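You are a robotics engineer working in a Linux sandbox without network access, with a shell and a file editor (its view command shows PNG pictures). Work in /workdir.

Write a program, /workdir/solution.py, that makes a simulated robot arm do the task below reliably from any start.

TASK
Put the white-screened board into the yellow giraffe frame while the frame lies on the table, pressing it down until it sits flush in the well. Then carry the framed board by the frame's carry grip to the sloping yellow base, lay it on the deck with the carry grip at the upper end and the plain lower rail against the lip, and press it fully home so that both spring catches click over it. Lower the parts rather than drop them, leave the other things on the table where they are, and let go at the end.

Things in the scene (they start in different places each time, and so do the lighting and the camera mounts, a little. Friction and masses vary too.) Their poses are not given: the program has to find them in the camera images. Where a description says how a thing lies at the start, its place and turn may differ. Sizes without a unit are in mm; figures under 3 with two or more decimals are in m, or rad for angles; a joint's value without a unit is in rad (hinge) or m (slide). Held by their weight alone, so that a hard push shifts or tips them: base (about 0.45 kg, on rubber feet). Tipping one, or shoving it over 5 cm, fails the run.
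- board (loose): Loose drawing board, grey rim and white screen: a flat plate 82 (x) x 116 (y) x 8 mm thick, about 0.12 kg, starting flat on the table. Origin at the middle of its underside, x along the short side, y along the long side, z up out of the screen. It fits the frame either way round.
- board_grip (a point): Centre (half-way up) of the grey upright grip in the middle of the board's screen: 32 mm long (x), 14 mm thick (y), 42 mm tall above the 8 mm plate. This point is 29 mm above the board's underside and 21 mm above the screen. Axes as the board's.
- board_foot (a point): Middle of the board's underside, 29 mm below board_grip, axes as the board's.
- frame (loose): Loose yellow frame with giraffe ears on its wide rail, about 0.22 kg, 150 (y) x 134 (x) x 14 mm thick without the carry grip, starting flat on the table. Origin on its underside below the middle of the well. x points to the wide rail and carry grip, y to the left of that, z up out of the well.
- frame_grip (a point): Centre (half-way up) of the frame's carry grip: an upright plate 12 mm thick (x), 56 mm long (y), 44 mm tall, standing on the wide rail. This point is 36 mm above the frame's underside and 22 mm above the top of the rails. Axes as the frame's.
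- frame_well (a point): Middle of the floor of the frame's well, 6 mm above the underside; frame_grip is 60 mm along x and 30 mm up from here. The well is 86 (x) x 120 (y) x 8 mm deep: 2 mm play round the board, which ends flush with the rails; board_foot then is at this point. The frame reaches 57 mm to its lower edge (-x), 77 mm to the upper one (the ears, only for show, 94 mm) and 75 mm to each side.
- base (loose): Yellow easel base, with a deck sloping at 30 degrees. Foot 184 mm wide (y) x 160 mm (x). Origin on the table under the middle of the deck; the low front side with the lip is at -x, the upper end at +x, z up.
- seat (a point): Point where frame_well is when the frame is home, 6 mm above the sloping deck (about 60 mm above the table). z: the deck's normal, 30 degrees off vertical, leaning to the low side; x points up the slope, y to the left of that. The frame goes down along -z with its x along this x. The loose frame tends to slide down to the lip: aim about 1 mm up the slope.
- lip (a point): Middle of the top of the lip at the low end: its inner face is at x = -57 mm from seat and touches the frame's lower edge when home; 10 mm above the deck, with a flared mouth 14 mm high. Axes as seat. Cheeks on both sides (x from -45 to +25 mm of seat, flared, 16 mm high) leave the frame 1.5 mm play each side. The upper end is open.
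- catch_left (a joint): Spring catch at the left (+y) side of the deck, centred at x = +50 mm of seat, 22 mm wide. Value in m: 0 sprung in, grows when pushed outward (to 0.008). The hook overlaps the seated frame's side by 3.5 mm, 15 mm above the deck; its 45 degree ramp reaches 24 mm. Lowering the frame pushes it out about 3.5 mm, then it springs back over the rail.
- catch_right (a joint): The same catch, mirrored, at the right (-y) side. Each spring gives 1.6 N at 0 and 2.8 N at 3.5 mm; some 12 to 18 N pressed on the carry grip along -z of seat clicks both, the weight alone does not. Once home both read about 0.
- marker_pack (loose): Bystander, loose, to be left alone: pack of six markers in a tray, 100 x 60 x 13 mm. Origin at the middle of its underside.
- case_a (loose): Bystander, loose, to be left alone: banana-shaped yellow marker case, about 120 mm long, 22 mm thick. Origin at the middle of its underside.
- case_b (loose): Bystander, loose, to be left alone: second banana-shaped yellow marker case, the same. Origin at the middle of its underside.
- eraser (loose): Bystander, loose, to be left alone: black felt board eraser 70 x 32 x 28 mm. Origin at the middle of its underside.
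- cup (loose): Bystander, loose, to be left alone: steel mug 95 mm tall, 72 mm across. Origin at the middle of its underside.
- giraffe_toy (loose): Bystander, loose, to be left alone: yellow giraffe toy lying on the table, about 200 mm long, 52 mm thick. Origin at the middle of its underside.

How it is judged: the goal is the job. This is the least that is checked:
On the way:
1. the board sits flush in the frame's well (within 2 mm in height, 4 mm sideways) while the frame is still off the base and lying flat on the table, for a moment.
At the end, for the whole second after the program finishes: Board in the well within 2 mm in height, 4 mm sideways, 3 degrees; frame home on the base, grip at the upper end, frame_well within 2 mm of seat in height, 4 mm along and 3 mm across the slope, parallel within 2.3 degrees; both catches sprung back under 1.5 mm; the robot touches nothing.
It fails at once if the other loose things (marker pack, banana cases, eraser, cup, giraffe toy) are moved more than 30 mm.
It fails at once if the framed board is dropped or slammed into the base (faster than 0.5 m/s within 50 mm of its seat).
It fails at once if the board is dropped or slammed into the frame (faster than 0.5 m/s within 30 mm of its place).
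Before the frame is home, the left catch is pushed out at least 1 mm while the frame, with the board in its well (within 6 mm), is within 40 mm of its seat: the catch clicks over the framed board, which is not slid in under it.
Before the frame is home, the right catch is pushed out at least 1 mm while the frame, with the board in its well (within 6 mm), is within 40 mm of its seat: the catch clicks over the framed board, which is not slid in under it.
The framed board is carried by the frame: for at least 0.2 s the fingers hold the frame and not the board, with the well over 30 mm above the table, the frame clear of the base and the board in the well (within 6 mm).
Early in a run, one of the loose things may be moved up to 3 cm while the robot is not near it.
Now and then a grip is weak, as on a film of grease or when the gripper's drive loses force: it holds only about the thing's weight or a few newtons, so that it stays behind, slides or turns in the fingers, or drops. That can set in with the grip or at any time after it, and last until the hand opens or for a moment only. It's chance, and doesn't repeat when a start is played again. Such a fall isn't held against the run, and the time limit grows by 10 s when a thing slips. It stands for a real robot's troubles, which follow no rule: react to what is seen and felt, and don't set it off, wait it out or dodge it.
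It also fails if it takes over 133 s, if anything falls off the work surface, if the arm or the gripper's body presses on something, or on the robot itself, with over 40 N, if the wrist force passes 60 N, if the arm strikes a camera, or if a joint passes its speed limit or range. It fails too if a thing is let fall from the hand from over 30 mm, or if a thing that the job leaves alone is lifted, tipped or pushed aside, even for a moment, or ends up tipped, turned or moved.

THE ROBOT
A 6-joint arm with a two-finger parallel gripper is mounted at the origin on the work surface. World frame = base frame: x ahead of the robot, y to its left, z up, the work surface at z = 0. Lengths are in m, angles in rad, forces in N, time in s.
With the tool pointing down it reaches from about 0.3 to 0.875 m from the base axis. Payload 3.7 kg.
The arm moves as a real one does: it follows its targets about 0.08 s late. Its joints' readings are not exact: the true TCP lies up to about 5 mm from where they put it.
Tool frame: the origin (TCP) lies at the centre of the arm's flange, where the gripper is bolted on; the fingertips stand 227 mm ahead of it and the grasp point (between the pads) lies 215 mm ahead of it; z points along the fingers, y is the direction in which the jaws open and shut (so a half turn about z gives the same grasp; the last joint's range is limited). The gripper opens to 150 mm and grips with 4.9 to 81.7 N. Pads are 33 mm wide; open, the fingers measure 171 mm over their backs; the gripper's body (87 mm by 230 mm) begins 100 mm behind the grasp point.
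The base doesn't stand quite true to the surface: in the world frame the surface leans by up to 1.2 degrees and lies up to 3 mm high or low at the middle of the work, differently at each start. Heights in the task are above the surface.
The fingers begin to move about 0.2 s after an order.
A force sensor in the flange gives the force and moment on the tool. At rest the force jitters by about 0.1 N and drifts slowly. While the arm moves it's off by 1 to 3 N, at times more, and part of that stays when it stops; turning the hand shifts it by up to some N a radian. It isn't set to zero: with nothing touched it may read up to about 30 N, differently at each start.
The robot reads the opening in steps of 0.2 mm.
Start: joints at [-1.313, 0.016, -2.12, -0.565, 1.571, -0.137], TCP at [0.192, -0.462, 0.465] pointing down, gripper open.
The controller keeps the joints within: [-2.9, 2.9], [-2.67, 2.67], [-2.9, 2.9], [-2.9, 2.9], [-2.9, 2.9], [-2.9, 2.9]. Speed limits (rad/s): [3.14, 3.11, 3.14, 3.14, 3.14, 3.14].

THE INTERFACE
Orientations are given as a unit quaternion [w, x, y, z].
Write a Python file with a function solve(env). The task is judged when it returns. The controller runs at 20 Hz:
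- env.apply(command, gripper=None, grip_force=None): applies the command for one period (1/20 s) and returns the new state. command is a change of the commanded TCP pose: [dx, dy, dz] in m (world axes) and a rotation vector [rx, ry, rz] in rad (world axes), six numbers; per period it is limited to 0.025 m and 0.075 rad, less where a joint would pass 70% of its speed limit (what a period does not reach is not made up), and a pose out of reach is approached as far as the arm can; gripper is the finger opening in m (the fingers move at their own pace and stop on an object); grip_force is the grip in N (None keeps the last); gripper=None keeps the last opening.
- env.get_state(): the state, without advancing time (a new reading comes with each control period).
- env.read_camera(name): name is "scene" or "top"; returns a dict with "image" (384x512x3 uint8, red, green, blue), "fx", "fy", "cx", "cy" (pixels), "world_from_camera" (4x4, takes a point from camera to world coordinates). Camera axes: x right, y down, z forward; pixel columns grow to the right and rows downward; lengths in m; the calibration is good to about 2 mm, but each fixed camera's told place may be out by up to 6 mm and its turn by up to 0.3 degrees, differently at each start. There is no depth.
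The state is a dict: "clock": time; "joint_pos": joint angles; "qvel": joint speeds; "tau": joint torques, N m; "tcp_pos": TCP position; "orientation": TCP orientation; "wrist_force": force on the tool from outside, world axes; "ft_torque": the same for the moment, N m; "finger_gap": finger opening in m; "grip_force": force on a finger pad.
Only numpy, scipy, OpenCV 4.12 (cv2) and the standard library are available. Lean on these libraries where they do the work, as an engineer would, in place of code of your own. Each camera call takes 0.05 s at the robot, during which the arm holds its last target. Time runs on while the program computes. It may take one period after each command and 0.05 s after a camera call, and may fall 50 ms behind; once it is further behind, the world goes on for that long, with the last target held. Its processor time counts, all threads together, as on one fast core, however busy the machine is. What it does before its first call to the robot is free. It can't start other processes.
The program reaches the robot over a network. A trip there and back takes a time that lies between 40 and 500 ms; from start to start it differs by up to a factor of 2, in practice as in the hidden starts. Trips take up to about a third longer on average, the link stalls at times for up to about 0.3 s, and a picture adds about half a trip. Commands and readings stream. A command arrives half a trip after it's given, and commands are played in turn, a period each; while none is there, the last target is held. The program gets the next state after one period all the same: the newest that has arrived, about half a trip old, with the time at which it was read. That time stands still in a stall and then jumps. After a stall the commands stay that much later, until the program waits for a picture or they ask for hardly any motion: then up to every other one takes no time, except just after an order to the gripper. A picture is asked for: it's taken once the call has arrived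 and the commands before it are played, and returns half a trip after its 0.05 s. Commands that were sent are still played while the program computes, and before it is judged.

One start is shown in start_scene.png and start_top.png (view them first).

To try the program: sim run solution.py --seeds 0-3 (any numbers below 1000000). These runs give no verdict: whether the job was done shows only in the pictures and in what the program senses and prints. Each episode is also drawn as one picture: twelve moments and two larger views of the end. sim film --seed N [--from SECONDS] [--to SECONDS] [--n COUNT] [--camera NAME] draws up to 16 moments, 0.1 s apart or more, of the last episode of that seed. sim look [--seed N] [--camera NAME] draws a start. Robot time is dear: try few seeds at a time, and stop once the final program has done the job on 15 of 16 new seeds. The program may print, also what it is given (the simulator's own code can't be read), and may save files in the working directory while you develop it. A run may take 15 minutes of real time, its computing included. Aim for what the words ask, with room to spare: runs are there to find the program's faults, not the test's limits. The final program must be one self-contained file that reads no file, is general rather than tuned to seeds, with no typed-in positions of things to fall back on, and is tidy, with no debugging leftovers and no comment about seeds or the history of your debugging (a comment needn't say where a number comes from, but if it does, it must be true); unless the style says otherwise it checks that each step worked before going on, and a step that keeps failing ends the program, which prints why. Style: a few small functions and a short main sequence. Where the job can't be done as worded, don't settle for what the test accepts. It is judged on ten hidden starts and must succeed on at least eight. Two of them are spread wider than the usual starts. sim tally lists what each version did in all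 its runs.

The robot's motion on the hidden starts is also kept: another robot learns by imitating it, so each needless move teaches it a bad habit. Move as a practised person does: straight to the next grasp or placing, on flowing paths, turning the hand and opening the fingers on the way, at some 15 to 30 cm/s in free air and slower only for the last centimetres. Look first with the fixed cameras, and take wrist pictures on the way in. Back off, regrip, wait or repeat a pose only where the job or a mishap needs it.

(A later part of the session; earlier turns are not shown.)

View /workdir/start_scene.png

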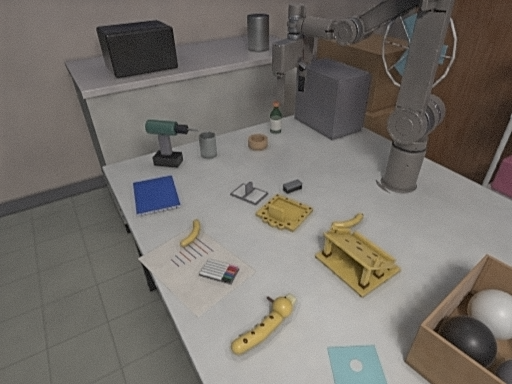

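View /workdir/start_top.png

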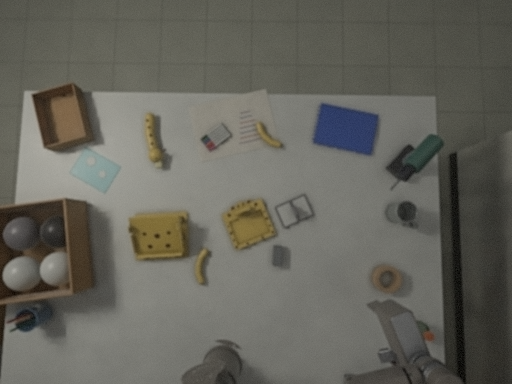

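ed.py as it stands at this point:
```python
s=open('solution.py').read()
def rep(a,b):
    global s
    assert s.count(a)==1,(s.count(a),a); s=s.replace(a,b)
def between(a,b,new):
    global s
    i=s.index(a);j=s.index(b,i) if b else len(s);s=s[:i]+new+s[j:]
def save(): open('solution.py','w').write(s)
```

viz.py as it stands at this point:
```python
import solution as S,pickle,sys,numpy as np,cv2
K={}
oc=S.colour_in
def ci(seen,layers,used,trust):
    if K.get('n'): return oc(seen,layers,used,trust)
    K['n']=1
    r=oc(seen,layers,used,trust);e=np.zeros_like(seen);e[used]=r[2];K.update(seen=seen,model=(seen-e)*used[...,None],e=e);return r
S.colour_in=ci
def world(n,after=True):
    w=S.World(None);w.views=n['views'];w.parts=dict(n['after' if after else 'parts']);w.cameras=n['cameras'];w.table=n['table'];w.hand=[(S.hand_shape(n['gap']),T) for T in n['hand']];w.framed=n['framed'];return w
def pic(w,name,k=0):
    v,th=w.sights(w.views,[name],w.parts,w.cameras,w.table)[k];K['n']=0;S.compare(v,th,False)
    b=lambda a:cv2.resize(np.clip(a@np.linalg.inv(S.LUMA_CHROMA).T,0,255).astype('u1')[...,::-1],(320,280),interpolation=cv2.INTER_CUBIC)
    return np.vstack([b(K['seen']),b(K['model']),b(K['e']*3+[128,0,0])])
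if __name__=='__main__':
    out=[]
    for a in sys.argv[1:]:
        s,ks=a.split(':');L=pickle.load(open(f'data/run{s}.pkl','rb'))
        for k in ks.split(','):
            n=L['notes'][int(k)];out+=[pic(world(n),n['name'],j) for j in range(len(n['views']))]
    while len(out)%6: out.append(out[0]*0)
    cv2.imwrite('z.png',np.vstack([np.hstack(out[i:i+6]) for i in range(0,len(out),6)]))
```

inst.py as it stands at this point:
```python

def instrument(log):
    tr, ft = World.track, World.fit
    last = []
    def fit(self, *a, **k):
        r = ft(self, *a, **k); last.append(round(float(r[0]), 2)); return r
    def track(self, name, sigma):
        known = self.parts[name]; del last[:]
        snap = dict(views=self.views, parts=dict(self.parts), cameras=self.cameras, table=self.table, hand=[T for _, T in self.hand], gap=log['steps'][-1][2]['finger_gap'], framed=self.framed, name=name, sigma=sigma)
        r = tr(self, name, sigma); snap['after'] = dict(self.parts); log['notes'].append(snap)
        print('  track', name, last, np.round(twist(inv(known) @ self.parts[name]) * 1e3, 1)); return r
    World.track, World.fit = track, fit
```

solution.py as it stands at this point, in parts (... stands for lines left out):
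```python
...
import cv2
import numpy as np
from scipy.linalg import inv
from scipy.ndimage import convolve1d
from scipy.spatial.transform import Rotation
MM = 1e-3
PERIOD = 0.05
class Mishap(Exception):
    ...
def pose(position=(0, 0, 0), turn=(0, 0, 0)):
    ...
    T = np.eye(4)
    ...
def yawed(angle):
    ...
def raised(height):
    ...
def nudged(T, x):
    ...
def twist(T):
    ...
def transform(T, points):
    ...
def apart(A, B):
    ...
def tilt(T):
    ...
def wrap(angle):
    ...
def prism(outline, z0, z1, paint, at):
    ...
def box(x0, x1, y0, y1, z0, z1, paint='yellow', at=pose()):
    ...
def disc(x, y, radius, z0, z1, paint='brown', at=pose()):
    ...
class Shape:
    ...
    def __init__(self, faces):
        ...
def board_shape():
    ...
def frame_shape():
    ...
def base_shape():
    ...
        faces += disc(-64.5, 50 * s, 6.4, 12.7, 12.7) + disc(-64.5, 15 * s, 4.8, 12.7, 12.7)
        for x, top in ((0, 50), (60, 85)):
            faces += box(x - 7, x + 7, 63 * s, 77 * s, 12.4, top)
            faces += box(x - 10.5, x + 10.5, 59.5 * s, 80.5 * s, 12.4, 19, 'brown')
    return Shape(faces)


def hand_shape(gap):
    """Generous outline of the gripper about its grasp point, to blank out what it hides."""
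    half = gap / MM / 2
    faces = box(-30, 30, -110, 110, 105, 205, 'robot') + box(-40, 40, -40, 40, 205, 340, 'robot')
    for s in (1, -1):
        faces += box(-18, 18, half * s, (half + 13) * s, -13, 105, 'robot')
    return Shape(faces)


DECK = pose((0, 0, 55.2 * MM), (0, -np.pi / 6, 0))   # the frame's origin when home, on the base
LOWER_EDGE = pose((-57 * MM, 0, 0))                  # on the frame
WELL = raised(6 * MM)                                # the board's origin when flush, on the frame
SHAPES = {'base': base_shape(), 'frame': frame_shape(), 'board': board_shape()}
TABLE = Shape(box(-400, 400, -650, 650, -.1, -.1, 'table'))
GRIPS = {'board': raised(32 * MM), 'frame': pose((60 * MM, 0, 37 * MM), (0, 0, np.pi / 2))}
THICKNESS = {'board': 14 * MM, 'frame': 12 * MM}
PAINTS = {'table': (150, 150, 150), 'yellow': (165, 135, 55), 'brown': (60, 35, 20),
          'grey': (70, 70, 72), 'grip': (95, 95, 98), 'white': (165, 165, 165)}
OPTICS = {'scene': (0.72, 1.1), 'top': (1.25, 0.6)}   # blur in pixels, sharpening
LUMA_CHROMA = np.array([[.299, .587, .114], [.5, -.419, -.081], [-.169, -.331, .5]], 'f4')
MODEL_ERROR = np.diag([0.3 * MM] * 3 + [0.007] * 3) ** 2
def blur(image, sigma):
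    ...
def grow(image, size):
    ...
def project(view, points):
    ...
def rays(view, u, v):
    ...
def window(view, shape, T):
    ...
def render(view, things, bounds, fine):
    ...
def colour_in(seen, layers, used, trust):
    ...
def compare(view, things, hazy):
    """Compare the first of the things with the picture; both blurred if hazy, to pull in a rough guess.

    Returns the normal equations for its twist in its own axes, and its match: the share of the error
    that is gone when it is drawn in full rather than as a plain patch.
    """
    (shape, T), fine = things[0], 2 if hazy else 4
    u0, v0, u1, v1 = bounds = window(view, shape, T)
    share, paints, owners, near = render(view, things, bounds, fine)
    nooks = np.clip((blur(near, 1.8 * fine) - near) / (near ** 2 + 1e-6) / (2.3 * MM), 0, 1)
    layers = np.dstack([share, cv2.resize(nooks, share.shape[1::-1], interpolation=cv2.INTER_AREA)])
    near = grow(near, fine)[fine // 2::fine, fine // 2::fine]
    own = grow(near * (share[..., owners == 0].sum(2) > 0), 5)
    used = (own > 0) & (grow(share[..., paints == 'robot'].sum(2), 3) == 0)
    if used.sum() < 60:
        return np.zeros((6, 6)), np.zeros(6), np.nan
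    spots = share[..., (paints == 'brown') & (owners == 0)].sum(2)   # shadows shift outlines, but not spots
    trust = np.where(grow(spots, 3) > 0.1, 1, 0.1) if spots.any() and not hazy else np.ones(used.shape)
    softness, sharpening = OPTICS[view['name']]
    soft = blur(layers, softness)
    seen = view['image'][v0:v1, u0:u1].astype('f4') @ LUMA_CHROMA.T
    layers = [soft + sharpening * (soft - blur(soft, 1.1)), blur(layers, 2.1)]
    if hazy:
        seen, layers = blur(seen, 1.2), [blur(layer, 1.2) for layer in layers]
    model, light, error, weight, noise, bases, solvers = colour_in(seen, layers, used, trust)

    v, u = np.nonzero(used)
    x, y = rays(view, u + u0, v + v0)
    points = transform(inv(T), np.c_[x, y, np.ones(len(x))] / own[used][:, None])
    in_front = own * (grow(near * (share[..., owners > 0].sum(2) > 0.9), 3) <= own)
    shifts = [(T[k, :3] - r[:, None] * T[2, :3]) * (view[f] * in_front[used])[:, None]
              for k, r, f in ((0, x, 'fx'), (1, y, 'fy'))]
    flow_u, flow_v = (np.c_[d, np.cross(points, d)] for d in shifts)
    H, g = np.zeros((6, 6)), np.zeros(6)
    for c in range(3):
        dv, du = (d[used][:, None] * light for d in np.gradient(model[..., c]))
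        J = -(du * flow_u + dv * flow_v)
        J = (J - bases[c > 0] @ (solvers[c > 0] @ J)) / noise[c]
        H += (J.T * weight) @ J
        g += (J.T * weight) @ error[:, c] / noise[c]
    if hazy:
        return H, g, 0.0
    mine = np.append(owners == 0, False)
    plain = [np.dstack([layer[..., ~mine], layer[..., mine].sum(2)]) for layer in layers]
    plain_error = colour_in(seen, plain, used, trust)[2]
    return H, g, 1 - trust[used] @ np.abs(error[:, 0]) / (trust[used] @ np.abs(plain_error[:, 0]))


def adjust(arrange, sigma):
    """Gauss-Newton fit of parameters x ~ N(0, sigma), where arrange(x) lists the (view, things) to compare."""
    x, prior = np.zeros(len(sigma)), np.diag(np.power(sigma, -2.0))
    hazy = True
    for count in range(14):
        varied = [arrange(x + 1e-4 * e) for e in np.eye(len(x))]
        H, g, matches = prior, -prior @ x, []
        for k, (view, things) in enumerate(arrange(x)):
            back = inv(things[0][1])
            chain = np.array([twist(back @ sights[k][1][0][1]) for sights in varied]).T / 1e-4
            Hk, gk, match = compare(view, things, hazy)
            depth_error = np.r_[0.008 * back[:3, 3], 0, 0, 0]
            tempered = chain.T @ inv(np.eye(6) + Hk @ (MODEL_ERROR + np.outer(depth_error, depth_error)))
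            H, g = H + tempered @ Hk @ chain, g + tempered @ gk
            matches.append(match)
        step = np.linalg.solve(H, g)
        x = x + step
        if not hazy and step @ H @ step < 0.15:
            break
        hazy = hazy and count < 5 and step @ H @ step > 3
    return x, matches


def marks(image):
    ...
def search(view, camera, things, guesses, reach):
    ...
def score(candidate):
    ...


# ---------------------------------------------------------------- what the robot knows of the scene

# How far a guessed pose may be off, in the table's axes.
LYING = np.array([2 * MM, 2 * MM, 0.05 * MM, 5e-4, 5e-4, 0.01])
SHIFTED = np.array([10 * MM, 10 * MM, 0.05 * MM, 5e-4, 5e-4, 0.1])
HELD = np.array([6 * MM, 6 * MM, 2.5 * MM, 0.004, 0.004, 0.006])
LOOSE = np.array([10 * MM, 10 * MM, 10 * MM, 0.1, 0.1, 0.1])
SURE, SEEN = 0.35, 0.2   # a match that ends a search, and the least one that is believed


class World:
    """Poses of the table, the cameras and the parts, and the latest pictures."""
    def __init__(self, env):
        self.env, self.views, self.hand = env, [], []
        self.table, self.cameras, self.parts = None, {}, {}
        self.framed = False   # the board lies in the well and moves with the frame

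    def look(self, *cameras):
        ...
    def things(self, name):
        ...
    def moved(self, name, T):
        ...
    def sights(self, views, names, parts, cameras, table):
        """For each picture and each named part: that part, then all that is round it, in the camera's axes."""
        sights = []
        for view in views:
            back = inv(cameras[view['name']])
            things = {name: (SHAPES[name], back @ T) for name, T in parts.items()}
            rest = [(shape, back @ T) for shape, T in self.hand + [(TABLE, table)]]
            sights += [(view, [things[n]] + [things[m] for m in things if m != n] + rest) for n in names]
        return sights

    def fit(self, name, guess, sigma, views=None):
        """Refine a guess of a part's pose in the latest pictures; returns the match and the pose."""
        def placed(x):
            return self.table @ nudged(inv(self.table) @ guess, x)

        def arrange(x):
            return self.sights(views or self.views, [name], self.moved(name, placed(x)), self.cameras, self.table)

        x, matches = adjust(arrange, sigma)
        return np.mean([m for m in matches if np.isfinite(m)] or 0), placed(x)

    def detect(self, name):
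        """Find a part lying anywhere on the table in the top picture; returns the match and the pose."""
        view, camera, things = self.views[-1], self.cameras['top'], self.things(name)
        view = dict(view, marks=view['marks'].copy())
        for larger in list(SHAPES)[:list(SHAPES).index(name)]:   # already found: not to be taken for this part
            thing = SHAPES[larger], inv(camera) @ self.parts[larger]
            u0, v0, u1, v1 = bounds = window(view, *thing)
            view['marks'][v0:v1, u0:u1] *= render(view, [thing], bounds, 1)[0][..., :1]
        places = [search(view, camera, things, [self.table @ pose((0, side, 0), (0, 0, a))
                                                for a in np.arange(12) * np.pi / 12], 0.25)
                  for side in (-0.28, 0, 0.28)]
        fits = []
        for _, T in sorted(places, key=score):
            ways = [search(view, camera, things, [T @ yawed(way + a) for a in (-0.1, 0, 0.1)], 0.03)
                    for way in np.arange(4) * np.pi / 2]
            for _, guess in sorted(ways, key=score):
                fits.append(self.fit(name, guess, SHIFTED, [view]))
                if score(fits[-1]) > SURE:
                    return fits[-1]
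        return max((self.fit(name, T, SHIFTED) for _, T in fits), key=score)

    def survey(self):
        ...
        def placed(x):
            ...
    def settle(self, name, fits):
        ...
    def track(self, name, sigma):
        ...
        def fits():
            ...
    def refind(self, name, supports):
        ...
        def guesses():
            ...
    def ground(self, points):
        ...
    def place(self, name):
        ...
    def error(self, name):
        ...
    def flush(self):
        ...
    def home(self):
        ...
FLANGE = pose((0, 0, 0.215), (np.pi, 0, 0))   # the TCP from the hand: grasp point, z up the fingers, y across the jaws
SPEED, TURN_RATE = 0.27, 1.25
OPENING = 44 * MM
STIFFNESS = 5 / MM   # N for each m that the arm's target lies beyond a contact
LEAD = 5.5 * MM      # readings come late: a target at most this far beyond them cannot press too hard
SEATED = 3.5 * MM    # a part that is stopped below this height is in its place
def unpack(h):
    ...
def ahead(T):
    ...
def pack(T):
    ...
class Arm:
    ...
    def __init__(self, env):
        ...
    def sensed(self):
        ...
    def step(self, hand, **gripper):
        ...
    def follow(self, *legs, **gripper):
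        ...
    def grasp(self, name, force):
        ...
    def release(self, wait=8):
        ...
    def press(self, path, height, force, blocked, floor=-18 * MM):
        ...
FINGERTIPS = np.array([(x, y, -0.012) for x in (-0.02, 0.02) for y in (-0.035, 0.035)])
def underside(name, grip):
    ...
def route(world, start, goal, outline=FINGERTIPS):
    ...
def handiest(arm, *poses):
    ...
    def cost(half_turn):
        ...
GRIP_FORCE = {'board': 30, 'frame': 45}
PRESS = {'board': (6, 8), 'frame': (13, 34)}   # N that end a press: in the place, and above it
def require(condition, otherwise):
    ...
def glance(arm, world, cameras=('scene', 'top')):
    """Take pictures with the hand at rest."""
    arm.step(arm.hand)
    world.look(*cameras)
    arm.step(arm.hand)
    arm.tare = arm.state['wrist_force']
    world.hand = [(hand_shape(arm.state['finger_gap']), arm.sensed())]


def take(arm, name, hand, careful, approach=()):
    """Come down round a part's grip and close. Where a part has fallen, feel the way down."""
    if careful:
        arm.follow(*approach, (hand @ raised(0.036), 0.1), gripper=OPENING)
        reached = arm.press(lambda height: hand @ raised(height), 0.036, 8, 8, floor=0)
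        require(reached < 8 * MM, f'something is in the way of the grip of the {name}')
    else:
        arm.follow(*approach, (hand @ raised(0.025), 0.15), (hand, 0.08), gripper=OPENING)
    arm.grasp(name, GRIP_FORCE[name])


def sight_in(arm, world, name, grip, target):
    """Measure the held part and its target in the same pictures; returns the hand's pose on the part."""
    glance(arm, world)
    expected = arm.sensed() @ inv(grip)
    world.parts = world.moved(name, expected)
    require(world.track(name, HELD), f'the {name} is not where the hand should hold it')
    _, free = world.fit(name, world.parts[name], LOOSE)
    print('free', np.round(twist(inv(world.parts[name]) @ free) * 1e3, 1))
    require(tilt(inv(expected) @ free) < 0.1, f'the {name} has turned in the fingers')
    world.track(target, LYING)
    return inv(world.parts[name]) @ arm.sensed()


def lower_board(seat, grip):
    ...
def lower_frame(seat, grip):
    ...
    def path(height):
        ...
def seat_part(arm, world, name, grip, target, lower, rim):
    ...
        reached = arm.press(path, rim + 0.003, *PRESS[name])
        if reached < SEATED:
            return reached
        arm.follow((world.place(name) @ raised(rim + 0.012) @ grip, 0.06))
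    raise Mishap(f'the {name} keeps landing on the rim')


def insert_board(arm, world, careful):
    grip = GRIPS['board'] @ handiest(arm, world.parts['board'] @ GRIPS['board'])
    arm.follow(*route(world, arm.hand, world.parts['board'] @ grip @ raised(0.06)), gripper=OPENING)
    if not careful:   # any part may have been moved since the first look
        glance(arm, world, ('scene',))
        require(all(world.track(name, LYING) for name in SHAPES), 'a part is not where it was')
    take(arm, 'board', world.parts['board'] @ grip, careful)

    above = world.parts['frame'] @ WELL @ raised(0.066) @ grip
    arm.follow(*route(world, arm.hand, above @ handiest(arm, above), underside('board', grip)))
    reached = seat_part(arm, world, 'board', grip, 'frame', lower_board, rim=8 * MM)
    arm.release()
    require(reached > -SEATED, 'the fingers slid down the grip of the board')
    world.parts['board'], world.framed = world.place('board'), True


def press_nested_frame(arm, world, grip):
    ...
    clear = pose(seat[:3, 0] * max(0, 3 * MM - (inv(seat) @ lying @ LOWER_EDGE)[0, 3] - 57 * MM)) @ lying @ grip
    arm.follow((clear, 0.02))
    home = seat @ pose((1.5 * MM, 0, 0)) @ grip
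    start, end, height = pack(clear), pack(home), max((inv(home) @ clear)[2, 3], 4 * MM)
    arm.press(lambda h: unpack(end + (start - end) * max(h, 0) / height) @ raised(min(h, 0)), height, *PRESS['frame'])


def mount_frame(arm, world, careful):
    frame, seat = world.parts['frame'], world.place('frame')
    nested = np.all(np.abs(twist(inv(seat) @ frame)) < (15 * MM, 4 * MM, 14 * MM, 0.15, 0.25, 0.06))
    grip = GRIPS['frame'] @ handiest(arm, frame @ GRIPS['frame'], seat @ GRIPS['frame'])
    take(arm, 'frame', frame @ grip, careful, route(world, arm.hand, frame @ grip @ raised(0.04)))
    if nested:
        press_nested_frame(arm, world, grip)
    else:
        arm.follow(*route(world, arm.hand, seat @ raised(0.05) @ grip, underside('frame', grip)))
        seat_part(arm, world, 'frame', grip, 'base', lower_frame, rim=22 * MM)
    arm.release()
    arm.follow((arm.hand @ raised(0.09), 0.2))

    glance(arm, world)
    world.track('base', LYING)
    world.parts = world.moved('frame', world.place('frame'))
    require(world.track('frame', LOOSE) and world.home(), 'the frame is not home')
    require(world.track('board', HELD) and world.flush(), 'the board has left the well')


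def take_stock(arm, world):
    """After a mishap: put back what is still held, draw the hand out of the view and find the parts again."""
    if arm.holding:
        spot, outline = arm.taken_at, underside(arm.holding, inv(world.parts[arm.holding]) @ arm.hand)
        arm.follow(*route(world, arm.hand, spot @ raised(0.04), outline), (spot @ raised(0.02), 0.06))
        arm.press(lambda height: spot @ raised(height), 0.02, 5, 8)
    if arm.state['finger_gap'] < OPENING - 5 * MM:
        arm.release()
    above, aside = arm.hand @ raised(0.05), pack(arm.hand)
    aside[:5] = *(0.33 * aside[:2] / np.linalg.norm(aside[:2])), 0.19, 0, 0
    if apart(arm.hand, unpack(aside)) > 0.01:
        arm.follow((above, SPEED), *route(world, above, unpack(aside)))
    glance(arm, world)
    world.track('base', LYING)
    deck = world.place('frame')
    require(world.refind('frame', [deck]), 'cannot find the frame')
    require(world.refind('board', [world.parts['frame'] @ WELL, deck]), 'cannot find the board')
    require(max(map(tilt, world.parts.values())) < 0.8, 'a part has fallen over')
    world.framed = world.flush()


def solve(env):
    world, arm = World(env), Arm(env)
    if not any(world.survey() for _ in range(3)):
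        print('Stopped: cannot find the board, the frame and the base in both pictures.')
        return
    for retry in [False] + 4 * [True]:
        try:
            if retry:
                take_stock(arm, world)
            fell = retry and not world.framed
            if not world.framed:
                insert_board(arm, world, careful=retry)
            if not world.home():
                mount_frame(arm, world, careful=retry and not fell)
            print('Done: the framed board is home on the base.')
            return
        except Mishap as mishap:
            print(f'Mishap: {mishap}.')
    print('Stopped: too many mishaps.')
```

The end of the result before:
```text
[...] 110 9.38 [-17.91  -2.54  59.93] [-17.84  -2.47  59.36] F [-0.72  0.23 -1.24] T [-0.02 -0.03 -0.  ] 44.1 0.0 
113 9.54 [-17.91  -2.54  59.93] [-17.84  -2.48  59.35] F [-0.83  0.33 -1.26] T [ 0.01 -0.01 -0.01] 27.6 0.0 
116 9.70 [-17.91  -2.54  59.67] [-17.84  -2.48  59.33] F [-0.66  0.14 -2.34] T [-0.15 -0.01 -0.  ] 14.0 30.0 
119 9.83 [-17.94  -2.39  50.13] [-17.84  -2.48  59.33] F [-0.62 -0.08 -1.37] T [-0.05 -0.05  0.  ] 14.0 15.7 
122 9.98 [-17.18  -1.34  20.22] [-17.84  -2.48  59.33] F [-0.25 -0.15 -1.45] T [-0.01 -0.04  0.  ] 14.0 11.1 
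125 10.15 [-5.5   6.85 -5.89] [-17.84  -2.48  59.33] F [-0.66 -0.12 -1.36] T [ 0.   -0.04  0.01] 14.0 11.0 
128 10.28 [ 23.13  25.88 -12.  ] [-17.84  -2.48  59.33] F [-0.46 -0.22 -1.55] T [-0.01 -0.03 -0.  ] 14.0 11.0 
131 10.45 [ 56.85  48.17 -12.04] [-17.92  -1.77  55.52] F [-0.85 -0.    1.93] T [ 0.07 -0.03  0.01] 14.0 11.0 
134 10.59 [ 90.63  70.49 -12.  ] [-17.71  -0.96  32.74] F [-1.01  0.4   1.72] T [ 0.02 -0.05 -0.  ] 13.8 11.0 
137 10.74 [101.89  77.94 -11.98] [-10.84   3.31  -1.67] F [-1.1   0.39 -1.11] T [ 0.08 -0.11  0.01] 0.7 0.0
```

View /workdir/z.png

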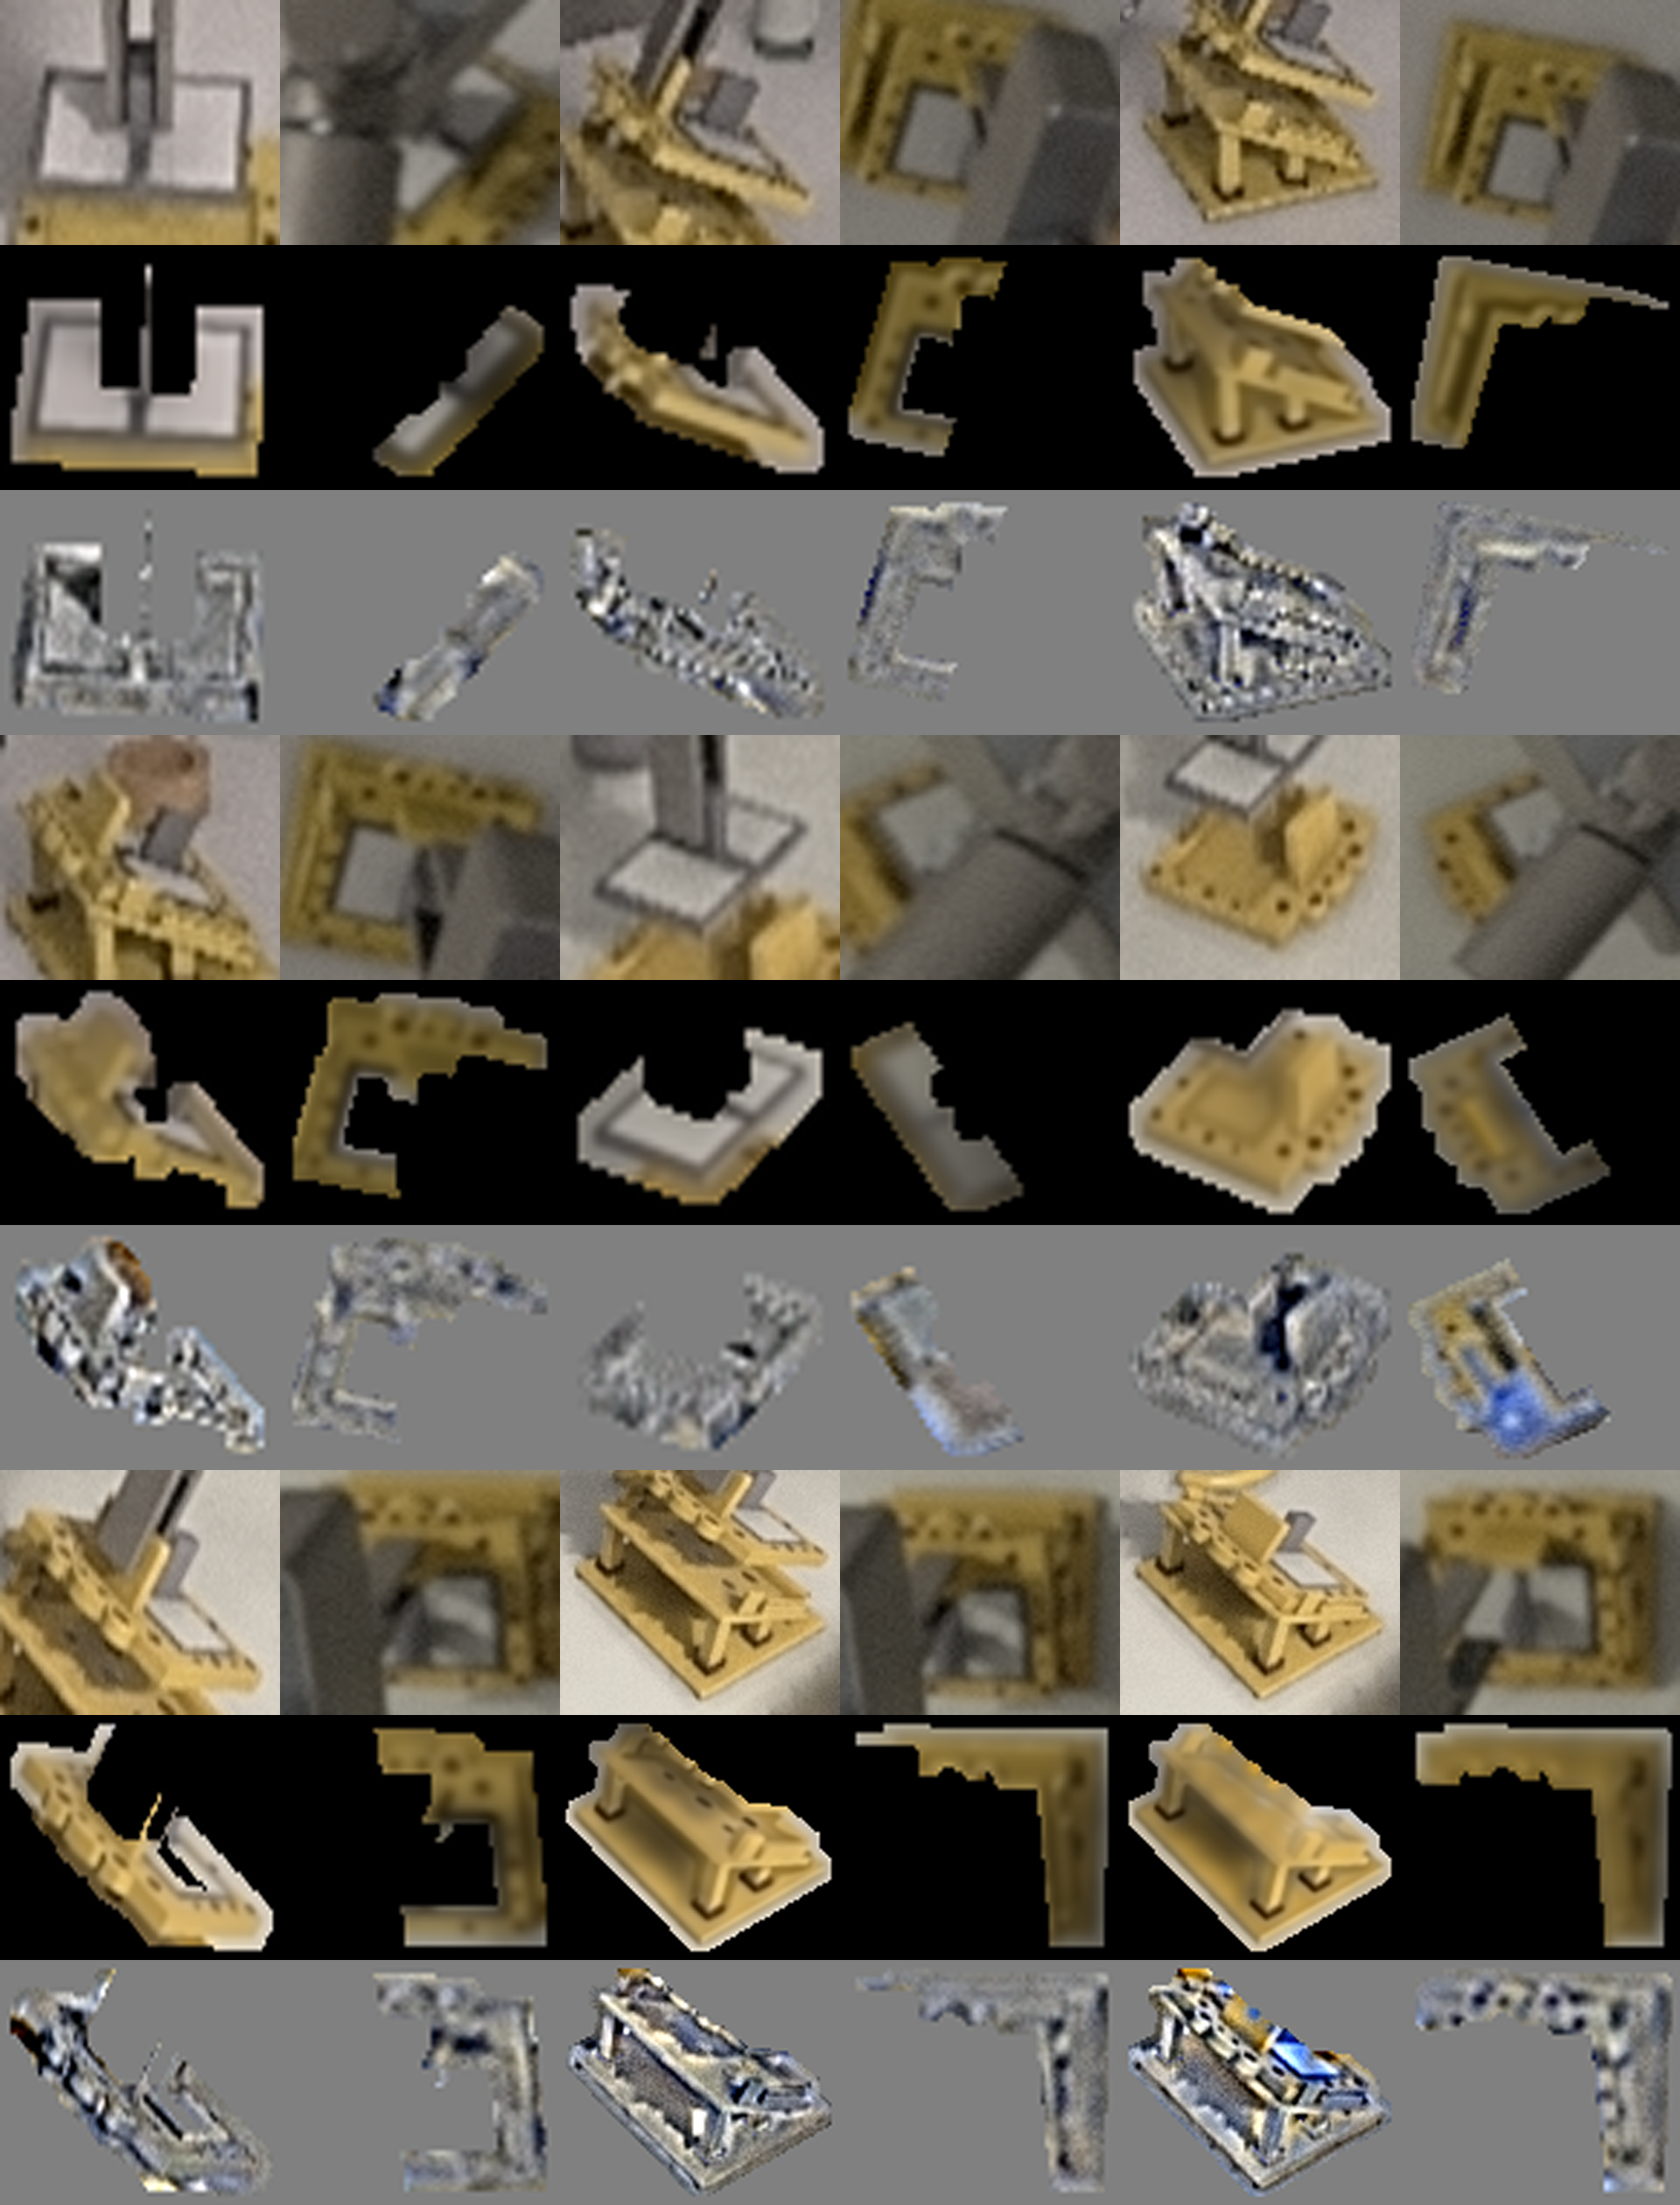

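```bash
cd /workdir; python3 - <<'E'
from ed import *
import ed
between("def hand_shape(","\n\nDECK =",'''def hand_shape(gap):
    """Outline of the gripper about its grasp point, to blank out what it hides."""
    half = gap / MM / 2
    faces = box(-30, 30, -110, 110, 105, 205, 'robot') + box(-40, 40, -40, 40, 205, 340, 'robot')
    for s in (1, -1):
        faces += box(-18, 18, half * s, (half + 13) * s, -13, 105, 'robot')
    return Shape(faces)
''')
rep("GRIPS = {","WRIST_LINK = Shape(box(-240, 0, -40, 40, -40, 40, 'robot'))\nGRIPS = {")
rep("    world.hand = [(hand_shape(arm.state['finger_gap']), arm.sensed())]","""    hand = arm.sensed()
    wrist = pose((hand @ raised(0.3))[:3, 3], (0, 0, arm.state['joint_pos'][0]))
    world.robot = [(hand_shape(arm.state['finger_gap']), hand), (WRIST_LINK, wrist)]""")
rep("self.views, self.hand =","self.views, self.robot =");rep("in self.hand + [","in self.robot + [")
rep("np.mean([m for m in matches if np.isfinite(m)] or 0), placed(x)","max(matches), placed(x)")
rep("np.zeros(6), np.nan","np.zeros(6), 0.0")
rep("    if hazy:\n        return H, g, 0.0","    if hazy or used.sum() < 200:\n        return H, g, 0.0")
rep("returns the match and the pose.\"\"\"\n        def placed","returns the better picture's match and the pose.\"\"\"\n        def placed")
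rep("""    world.track('base', LYING)
    world.parts = world.moved('frame', world.place('frame'))
""","""    world.parts = world.moved('frame', world.place('frame'))
    world.track('base', LYING)
""")
between("def take(arm","def sight_in",'''def take(arm, world, name, grip, approach=()):
    """Come down round a part's grip and close. If the part has fallen on something, feel the way down."""
    hand, rest = world.parts[name] @ grip, inv(world.table) @ world.parts[name]
    if abs(rest[2, 3]) < 3 * MM and tilt(rest) < 0.05:
        arm.follow(*approach, (hand @ raised(0.025), 0.15), (hand, 0.08))
    else:
        arm.follow(*approach, (hand @ raised(0.036), 0.1))
        reached = arm.press(lambda height: hand @ raised(height), 0.036, 8, 8, floor=0)
        require(reached < 8 * MM, f'something is in the way of the grip of the {name}')
    arm.grasp(name, GRIP_FORCE[name])


''')
between("    if not careful:","    reached = seat_part",'''    glance(arm, world, ('scene',))   # any part may have been moved since the first look
    require(world.track('board', LYING), 'the board is not where it was')
    world.track('frame', LYING)
    world.track('base', LYING)
    take(arm, world, 'board', grip)

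    above = world.parts['frame'] @ WELL @ pose((-0.018, 0, 0.034)) @ grip   # clear of the frame's grip
    arm.follow(*route(world, arm.hand, above @ handiest(arm, above), underside('board', grip)))
''')
rep("take(arm, 'frame', frame @ grip, careful, route","take(arm, world, 'frame', grip, route")
rep("seat @ raised(0.05) @ grip","seat @ raised(0.046) @ grip")
ed.s=ed.s.replace(", careful):","):").replace(", careful=retry and not fell","").replace(", careful=retry","").replace("            fell = retry and not world.framed\n","")
rep("""    for retry in [False] + 4 * [True]:
        try:
            if retry:""","""    for attempt in range(5):
        try:
            if attempt:""")
rep("    if arm.state['finger_gap'] < OPENING - 5 * MM:\n        arm.release()\n","    arm.release()\n")
save()
E
sed -i 's/hand=\[T for _, T in self.hand\]/hand=[T for _, T in self.robot]/' inst.py
sed -i "s/w.hand=\[(S.hand_shape(n\['gap'\]),T) for T in n\['hand'\]\]/H=n['hand'][0];w.robot=[(S.hand_shape(n['gap']),H),(S.WRIST_LINK,S.pose((H@S.raised(.3))[:3,3],(0,0,S.ahead(H))))]/" viz.py
cat > t10.py <<'E'
import solution as S,pickle,numpy as np,viz,sys,time
np.set_printoptions(suppress=True,precision=1)
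for s in sys.argv[1:]:
    L=pickle.load(open(f'data/run{s}.pkl','rb'))
    for k,n in enumerate(L['notes']):
        if len(n['views'])<2: continue
        w=viz.world(n,False)
        if n['name']=='base' and n['gap']>.04: w.parts=w.moved('frame',w.place('frame')) if w.framed else w.parts
        t=time.time();m,T=w.fit(n['name'],w.parts[n['name']],n['sigma']);t=time.time()-t
        print(s,k,n['name'],round(m,2),S.twist(S.inv(n['parts'][n['name']])@T)*1e3,round(t,2))
E
export OMP_NUM_THREADS=1 OPENBLAS_NUM_THREADS=1; python3 t10.py 2 3 4;  python3 viz.py 2:3,4 3:3,4 4:6,7
```

View /workdir/z.png

```text
2 3 board 0.51 [-2.4 -5.1 -4.3  1.4 -2.7 -2.3] 0.27
2 4 frame 0.53 [ 0.2 -0.1 -0.   0.   0.1 -1.4] 0.19
2 5 frame 0.59 [ 0.9 -7.4 -4.   1.5 -1.2 -1.1] 0.27
2 6 base 0.32 [-0.1  0.9 -0.   0.  -0.   2.2] 0.22
2 7 base 0.41 [ 0.6 -0.6 -0.  -0.   0.  -6.7] 0.17
2 8 frame 0.39 [  3.1  -0.1   0.3   1.4 -51.2  31.5] 0.58
2 9 base 0.45 [ 0.5 -0.9 -0.  -0.  -0.   3. ] 0.17
2 10 frame 0.42 [ 0.  -0.  -0.  -0.5 -0.3 -0.1] 0.26
2 11 board 0.54 [-0.1 -0.1  0.1 -4.   4.1  1.6] 0.19
3 3 board 0.55 [-2.   5.5 -3.7 -4.8  0.4  6.1] 0.21
3 4 frame 0.51 [ 0.3  0.8  0.   0.   0.  -2.3] 0.15
3 5 frame 0.35 [ 4.1 -3.1 -4.1 -0.4 -1.1 -1.8] 0.25
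3 6 base 0.45 [-0.7 -0.8 -0.   0.  -0.   0.3] 0.47
3 7 base 0.46 [ 0.7 -4.3 -0.   0.  -0.  -2.8] 0.7
3 8 frame 0.42 [ 1.6  3.4 -1.1  2.  -6.8 -2.2] 0.28
3 9 base 0.48 [ 0.6  0.4 -0.   0.1 -0.   1.2] 0.4
3 10 frame 0.42 [-0.   0.   0.   0.2  0.3 -0.4] 0.43
3 11 board 0.47 [-0.   0.   0.   0.4 -1.2 -0.4] 0.09
3 12 base 0.49 [ 2.2  0.2 -0.   0.  -0.  -3.9] 0.78
3 13 frame 0.4 [  1.9   0.3  -1.1   0.6 -14.4  -3.1] 0.28
3 14 board 0.43 [-1.  -1.3  1.3 -7.5  5.3 -2.5] 0.14
4 3 base 0.61 [-0.5  0.3  0.  -0.   0.   1.1] 0.1
4 4 frame 0.58 [ 0.   0.   0.   0.7 -0.2  0.1] 0.16
4 5 board 0.5 [ 0.  -0.   0.   0.2  0.   0. ] 0.11
4 6 board 0.53 [ 1.2  1.9 -0.8 -3.7  4.1 -3.9] 0.09
4 7 frame 0.52 [ 0.2 -0.2  0.  -0.   0.1  5.7] 0.09
4 8 frame 0.58 [-2.2 -3.1  0.7 -2.3 -2.3 -3. ] 0.1
4 9 base 0.42 [ 0.   0.8  0.  -0.  -0.  -4.1] 0.13
4 10 base 0.45 [ 0.1 -1.1 -0.  -0.  -0.  -0.9] 0.14
4 11 frame 0.51 [  0.6   0.2  -1.4  15.4 -15.3   2.2] 0.18
4 12 board 0.66 [-0.2 -0.4  1.1  2.5 -2.3  4.2] 0.09
```

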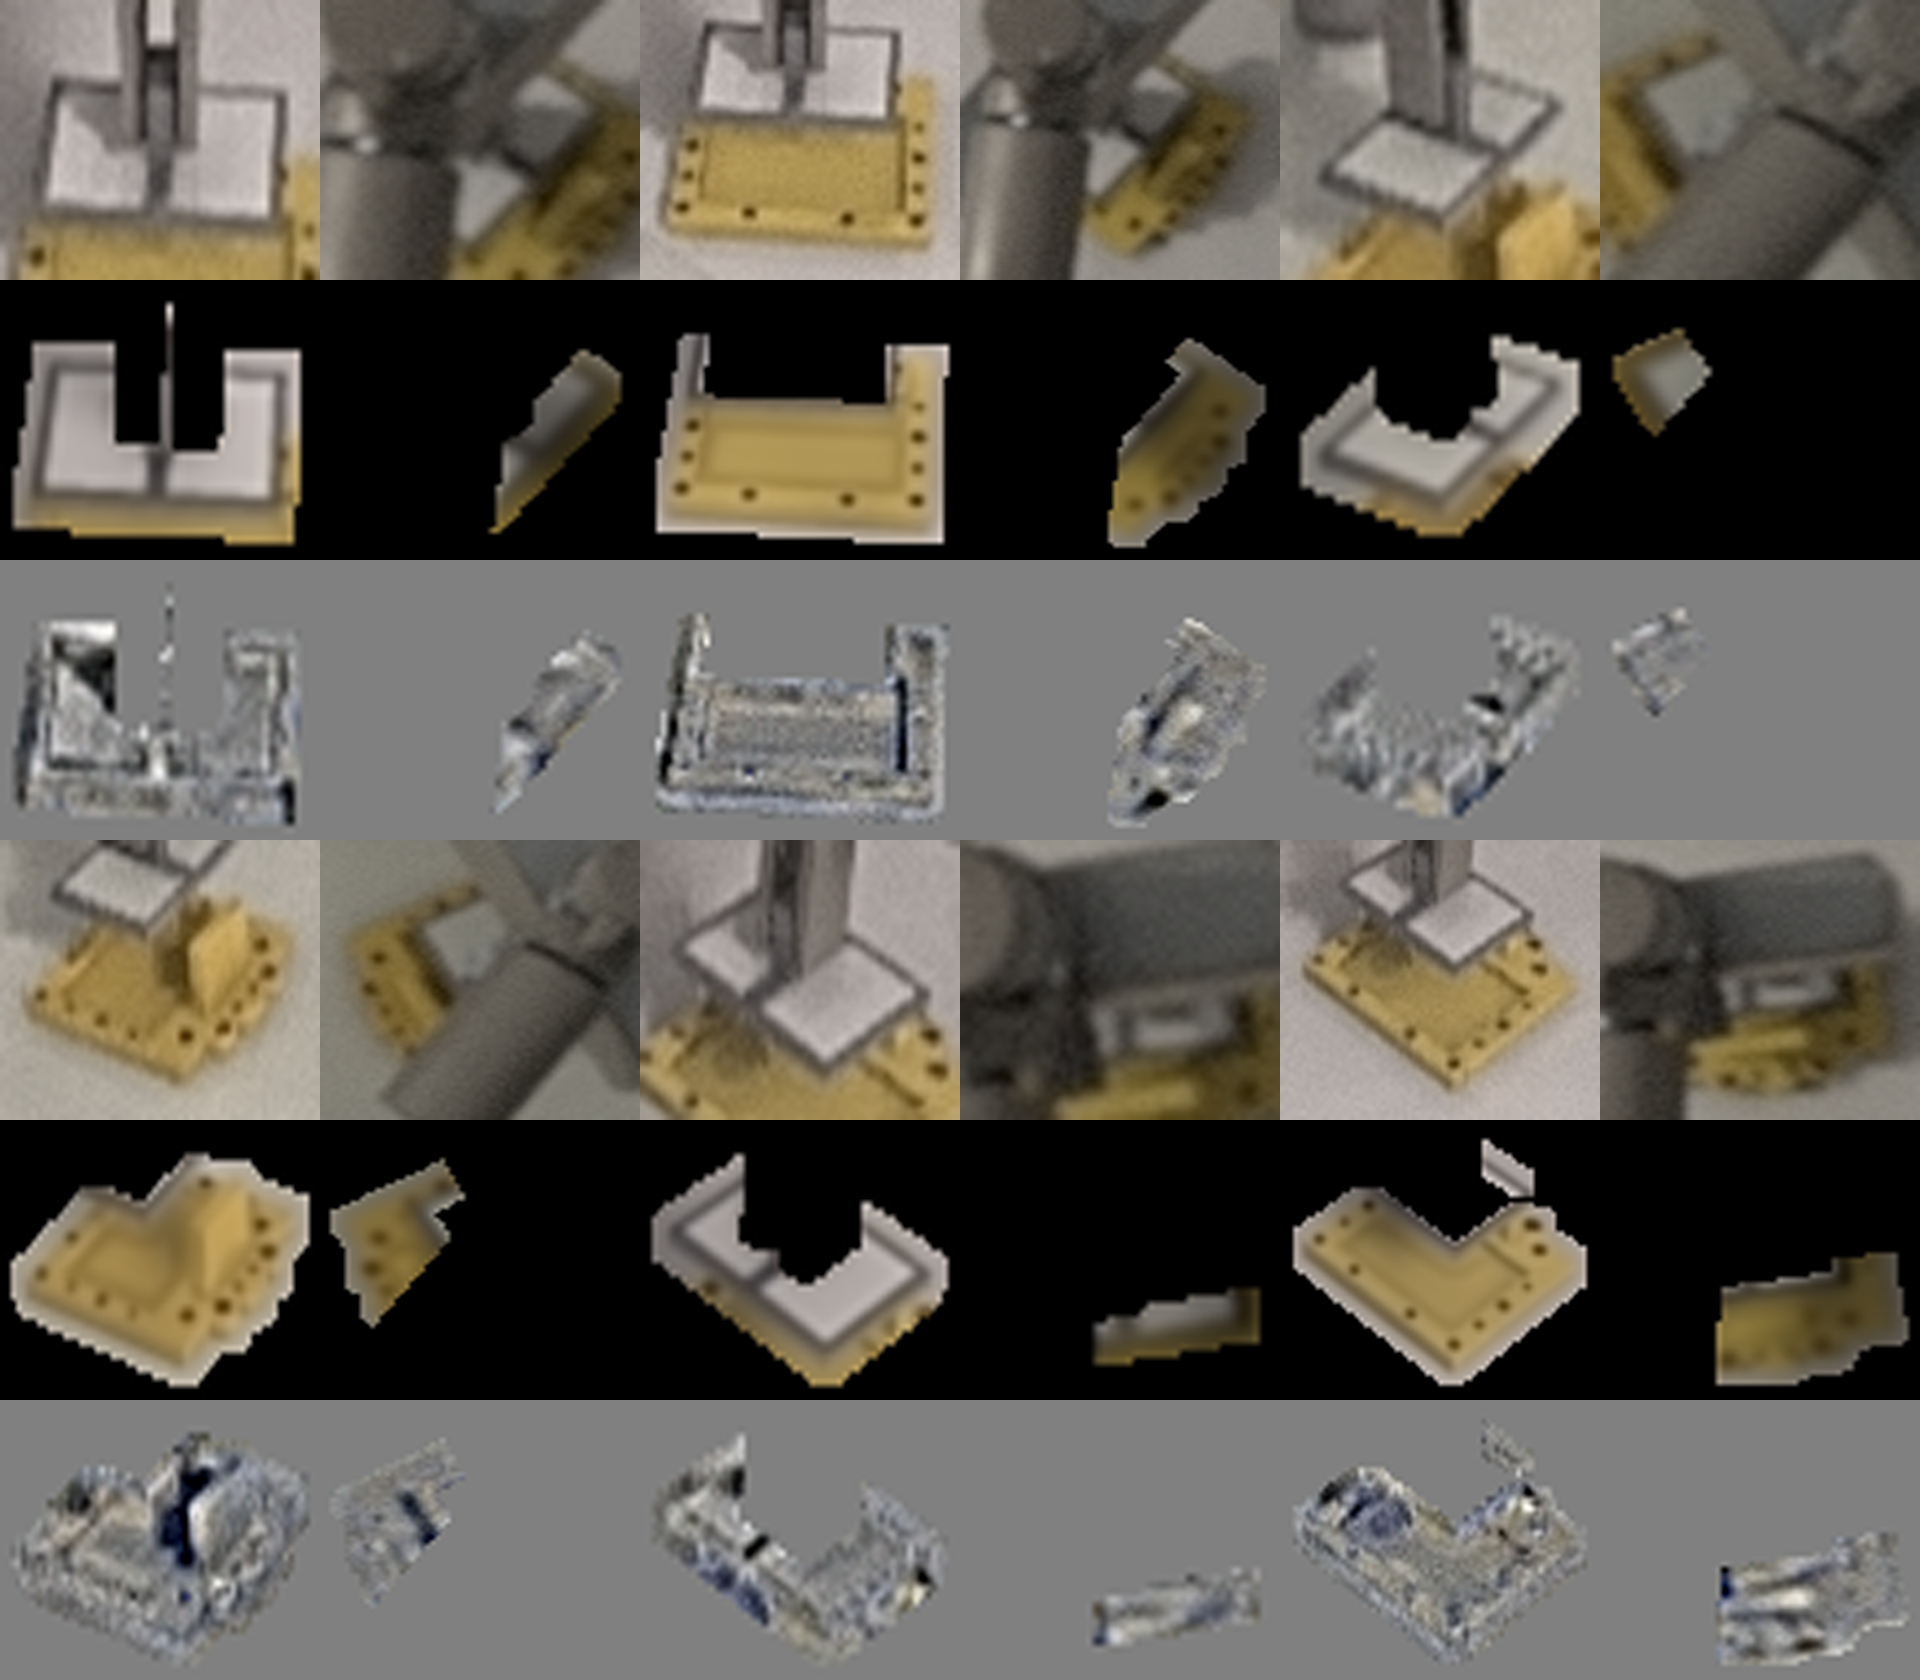

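```bash
cd /workdir; python3 - <<'E'
from ed import *
import ed
rep("""    if hazy or used.sum() < 200:""","""    depth_error = np.r_[0.008 * inv(T)[:3, 3], 0, 0, 0]
    doubt = MODEL_ERROR * max(1, 900 / used.sum()) ** 2 + np.outer(depth_error, depth_error)
    H, g = (np.linalg.solve(np.eye(6) + H @ doubt, a) for a in (H, g))   # the drawing is not exact
    if hazy or used.sum() < 200:""")
between("            depth_error = np.r_[0.008 * back","            matches.append","            H, g = H + chain.T @ Hk @ chain, g + chain.T @ gk\n")
rep("6 * MM, 2.5 * MM, 0.004","6 * MM, 2 * MM, 0.004")
save()
E
cat > t11.py <<'E'
import solution as S,pickle,numpy as np,viz,sys,time
np.set_printoptions(suppress=True,precision=1)
for s in sys.argv[1:]:
    L=pickle.load(open(f'data/run{s}.pkl','rb'))
    for k,n in enumerate(L['notes']):
        if len(n['views'])<2 or n['name']!='frame' or n['sigma'][0]!=.01 or not n['framed']: continue
        w=viz.world(n,False);w.parts=w.moved('frame',w.place('frame'));P=w.place('frame')
        for g,sg in ((P,[.002,.002,.001,.005,.005,.01]),(P,S.LOOSE),(P@S.LOWER_EDGE@S.pose(turn=(0,-.15,0))@S.inv(S.LOWER_EDGE),[.002,.002,.001,.005,.005,.01])):
            m,T=w.fit('frame',g,np.array(sg));print(s,k,[round(float(S.compare(*x,False)[2]),2) for x in w.sights(w.views,['frame'],w.moved('frame',T),w.cameras,w.table)],S.twist(S.inv(P)@T)*1e3)
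E
export OMP_NUM_THREADS=1 OPENBLAS_NUM_THREADS=1; python3 t10.py 2 3 4 | grep -E '^(2 [35]|3 [35]|4 [68]) '; python3 t11.py 2 3 4
```

```text
2 3 board 0.51 [-2.  -4.9 -3.9  1.  -3.  -2.7] 0.21
2 5 frame 0.59 [ 0.9 -7.4 -4.   1.5 -0.8 -0.9] 0.22
3 3 board 0.55 [-0.9  3.4 -2.4 -2.   0.   3.4] 0.07
3 5 frame 0.35 [ 4.1 -3.1 -4.1 -0.4 -1.1 -1.8] 0.18
4 6 board 0.53 [ 1.2  1.6 -0.6 -2.8  3.1 -3.2] 0.11
4 8 frame 0.58 [-2.1 -3.1  0.7 -1.8 -1.8 -2.4] 0.12
2 8 [0.1, 0.41] [ 0.8  0.1 -0.5  3.6 -3.3  7.4]
2 8 [0.02, 0.38] [  3.1  -0.1   0.3   1.6 -51.5  31.4]
2 8 [0.08, 0.02] [   2.1    0.1    5.1   -3.2 -145.3    4.7]
2 10 [0.16, 0.41] [-0.   0.7 -0.6  1.6 -0.3  5. ]
2 10 [0.16, 0.42] [-0.3  0.5 -1.1  2.5 -1.9  8.2]
2 10 [0.06, 0.05] [   3.9    2.1    4.5    3.7 -135.    16.3]
3 8 [0.43, 0.41] [ 1.4  3.2 -0.8  0.2 -0.5 -0.2]
3 8 [0.41, 0.41] [ 1.6  3.4 -1.1  2.  -6.8 -2.2]
3 8 [0.03, 0.18] [   9.1   -0.5    4.9  -17.2 -140.6  -18.2]
3 10 [0.42, 0.4] [ 0.8  3.2 -0.3 -0.4  2.9 -2.6]
3 10 [0.43, 0.4] [ 0.9  3.2  0.1 -0.8 10.9 -4.4]
3 10 [0.02, 0.08] [   6.2    2.1    5.3  -15.2 -132.1  -14.3]
3 13 [0.4, 0.41] [ 1.6  0.2 -0.9 -0.7 -3.4 -0.7]
3 13 [0.36, 0.41] [  1.9   0.3  -1.1   0.6 -14.4  -3.1]
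3 13 [0.03, 0.21] [   9.5   -2.4    4.   -16.2 -146.6  -23.1]
4 11 [0.2, 0.52] [ 0.3  0.1 -0.6 -0.3 -1.4 -0.4]
4 11 [0.19, 0.51] [  0.5   0.2  -1.5  15.1 -15.7   1.4]
4 11 [0.05, 0.15] [   4.7   -0.4    4.1    1.5 -142.1   10.4]
```

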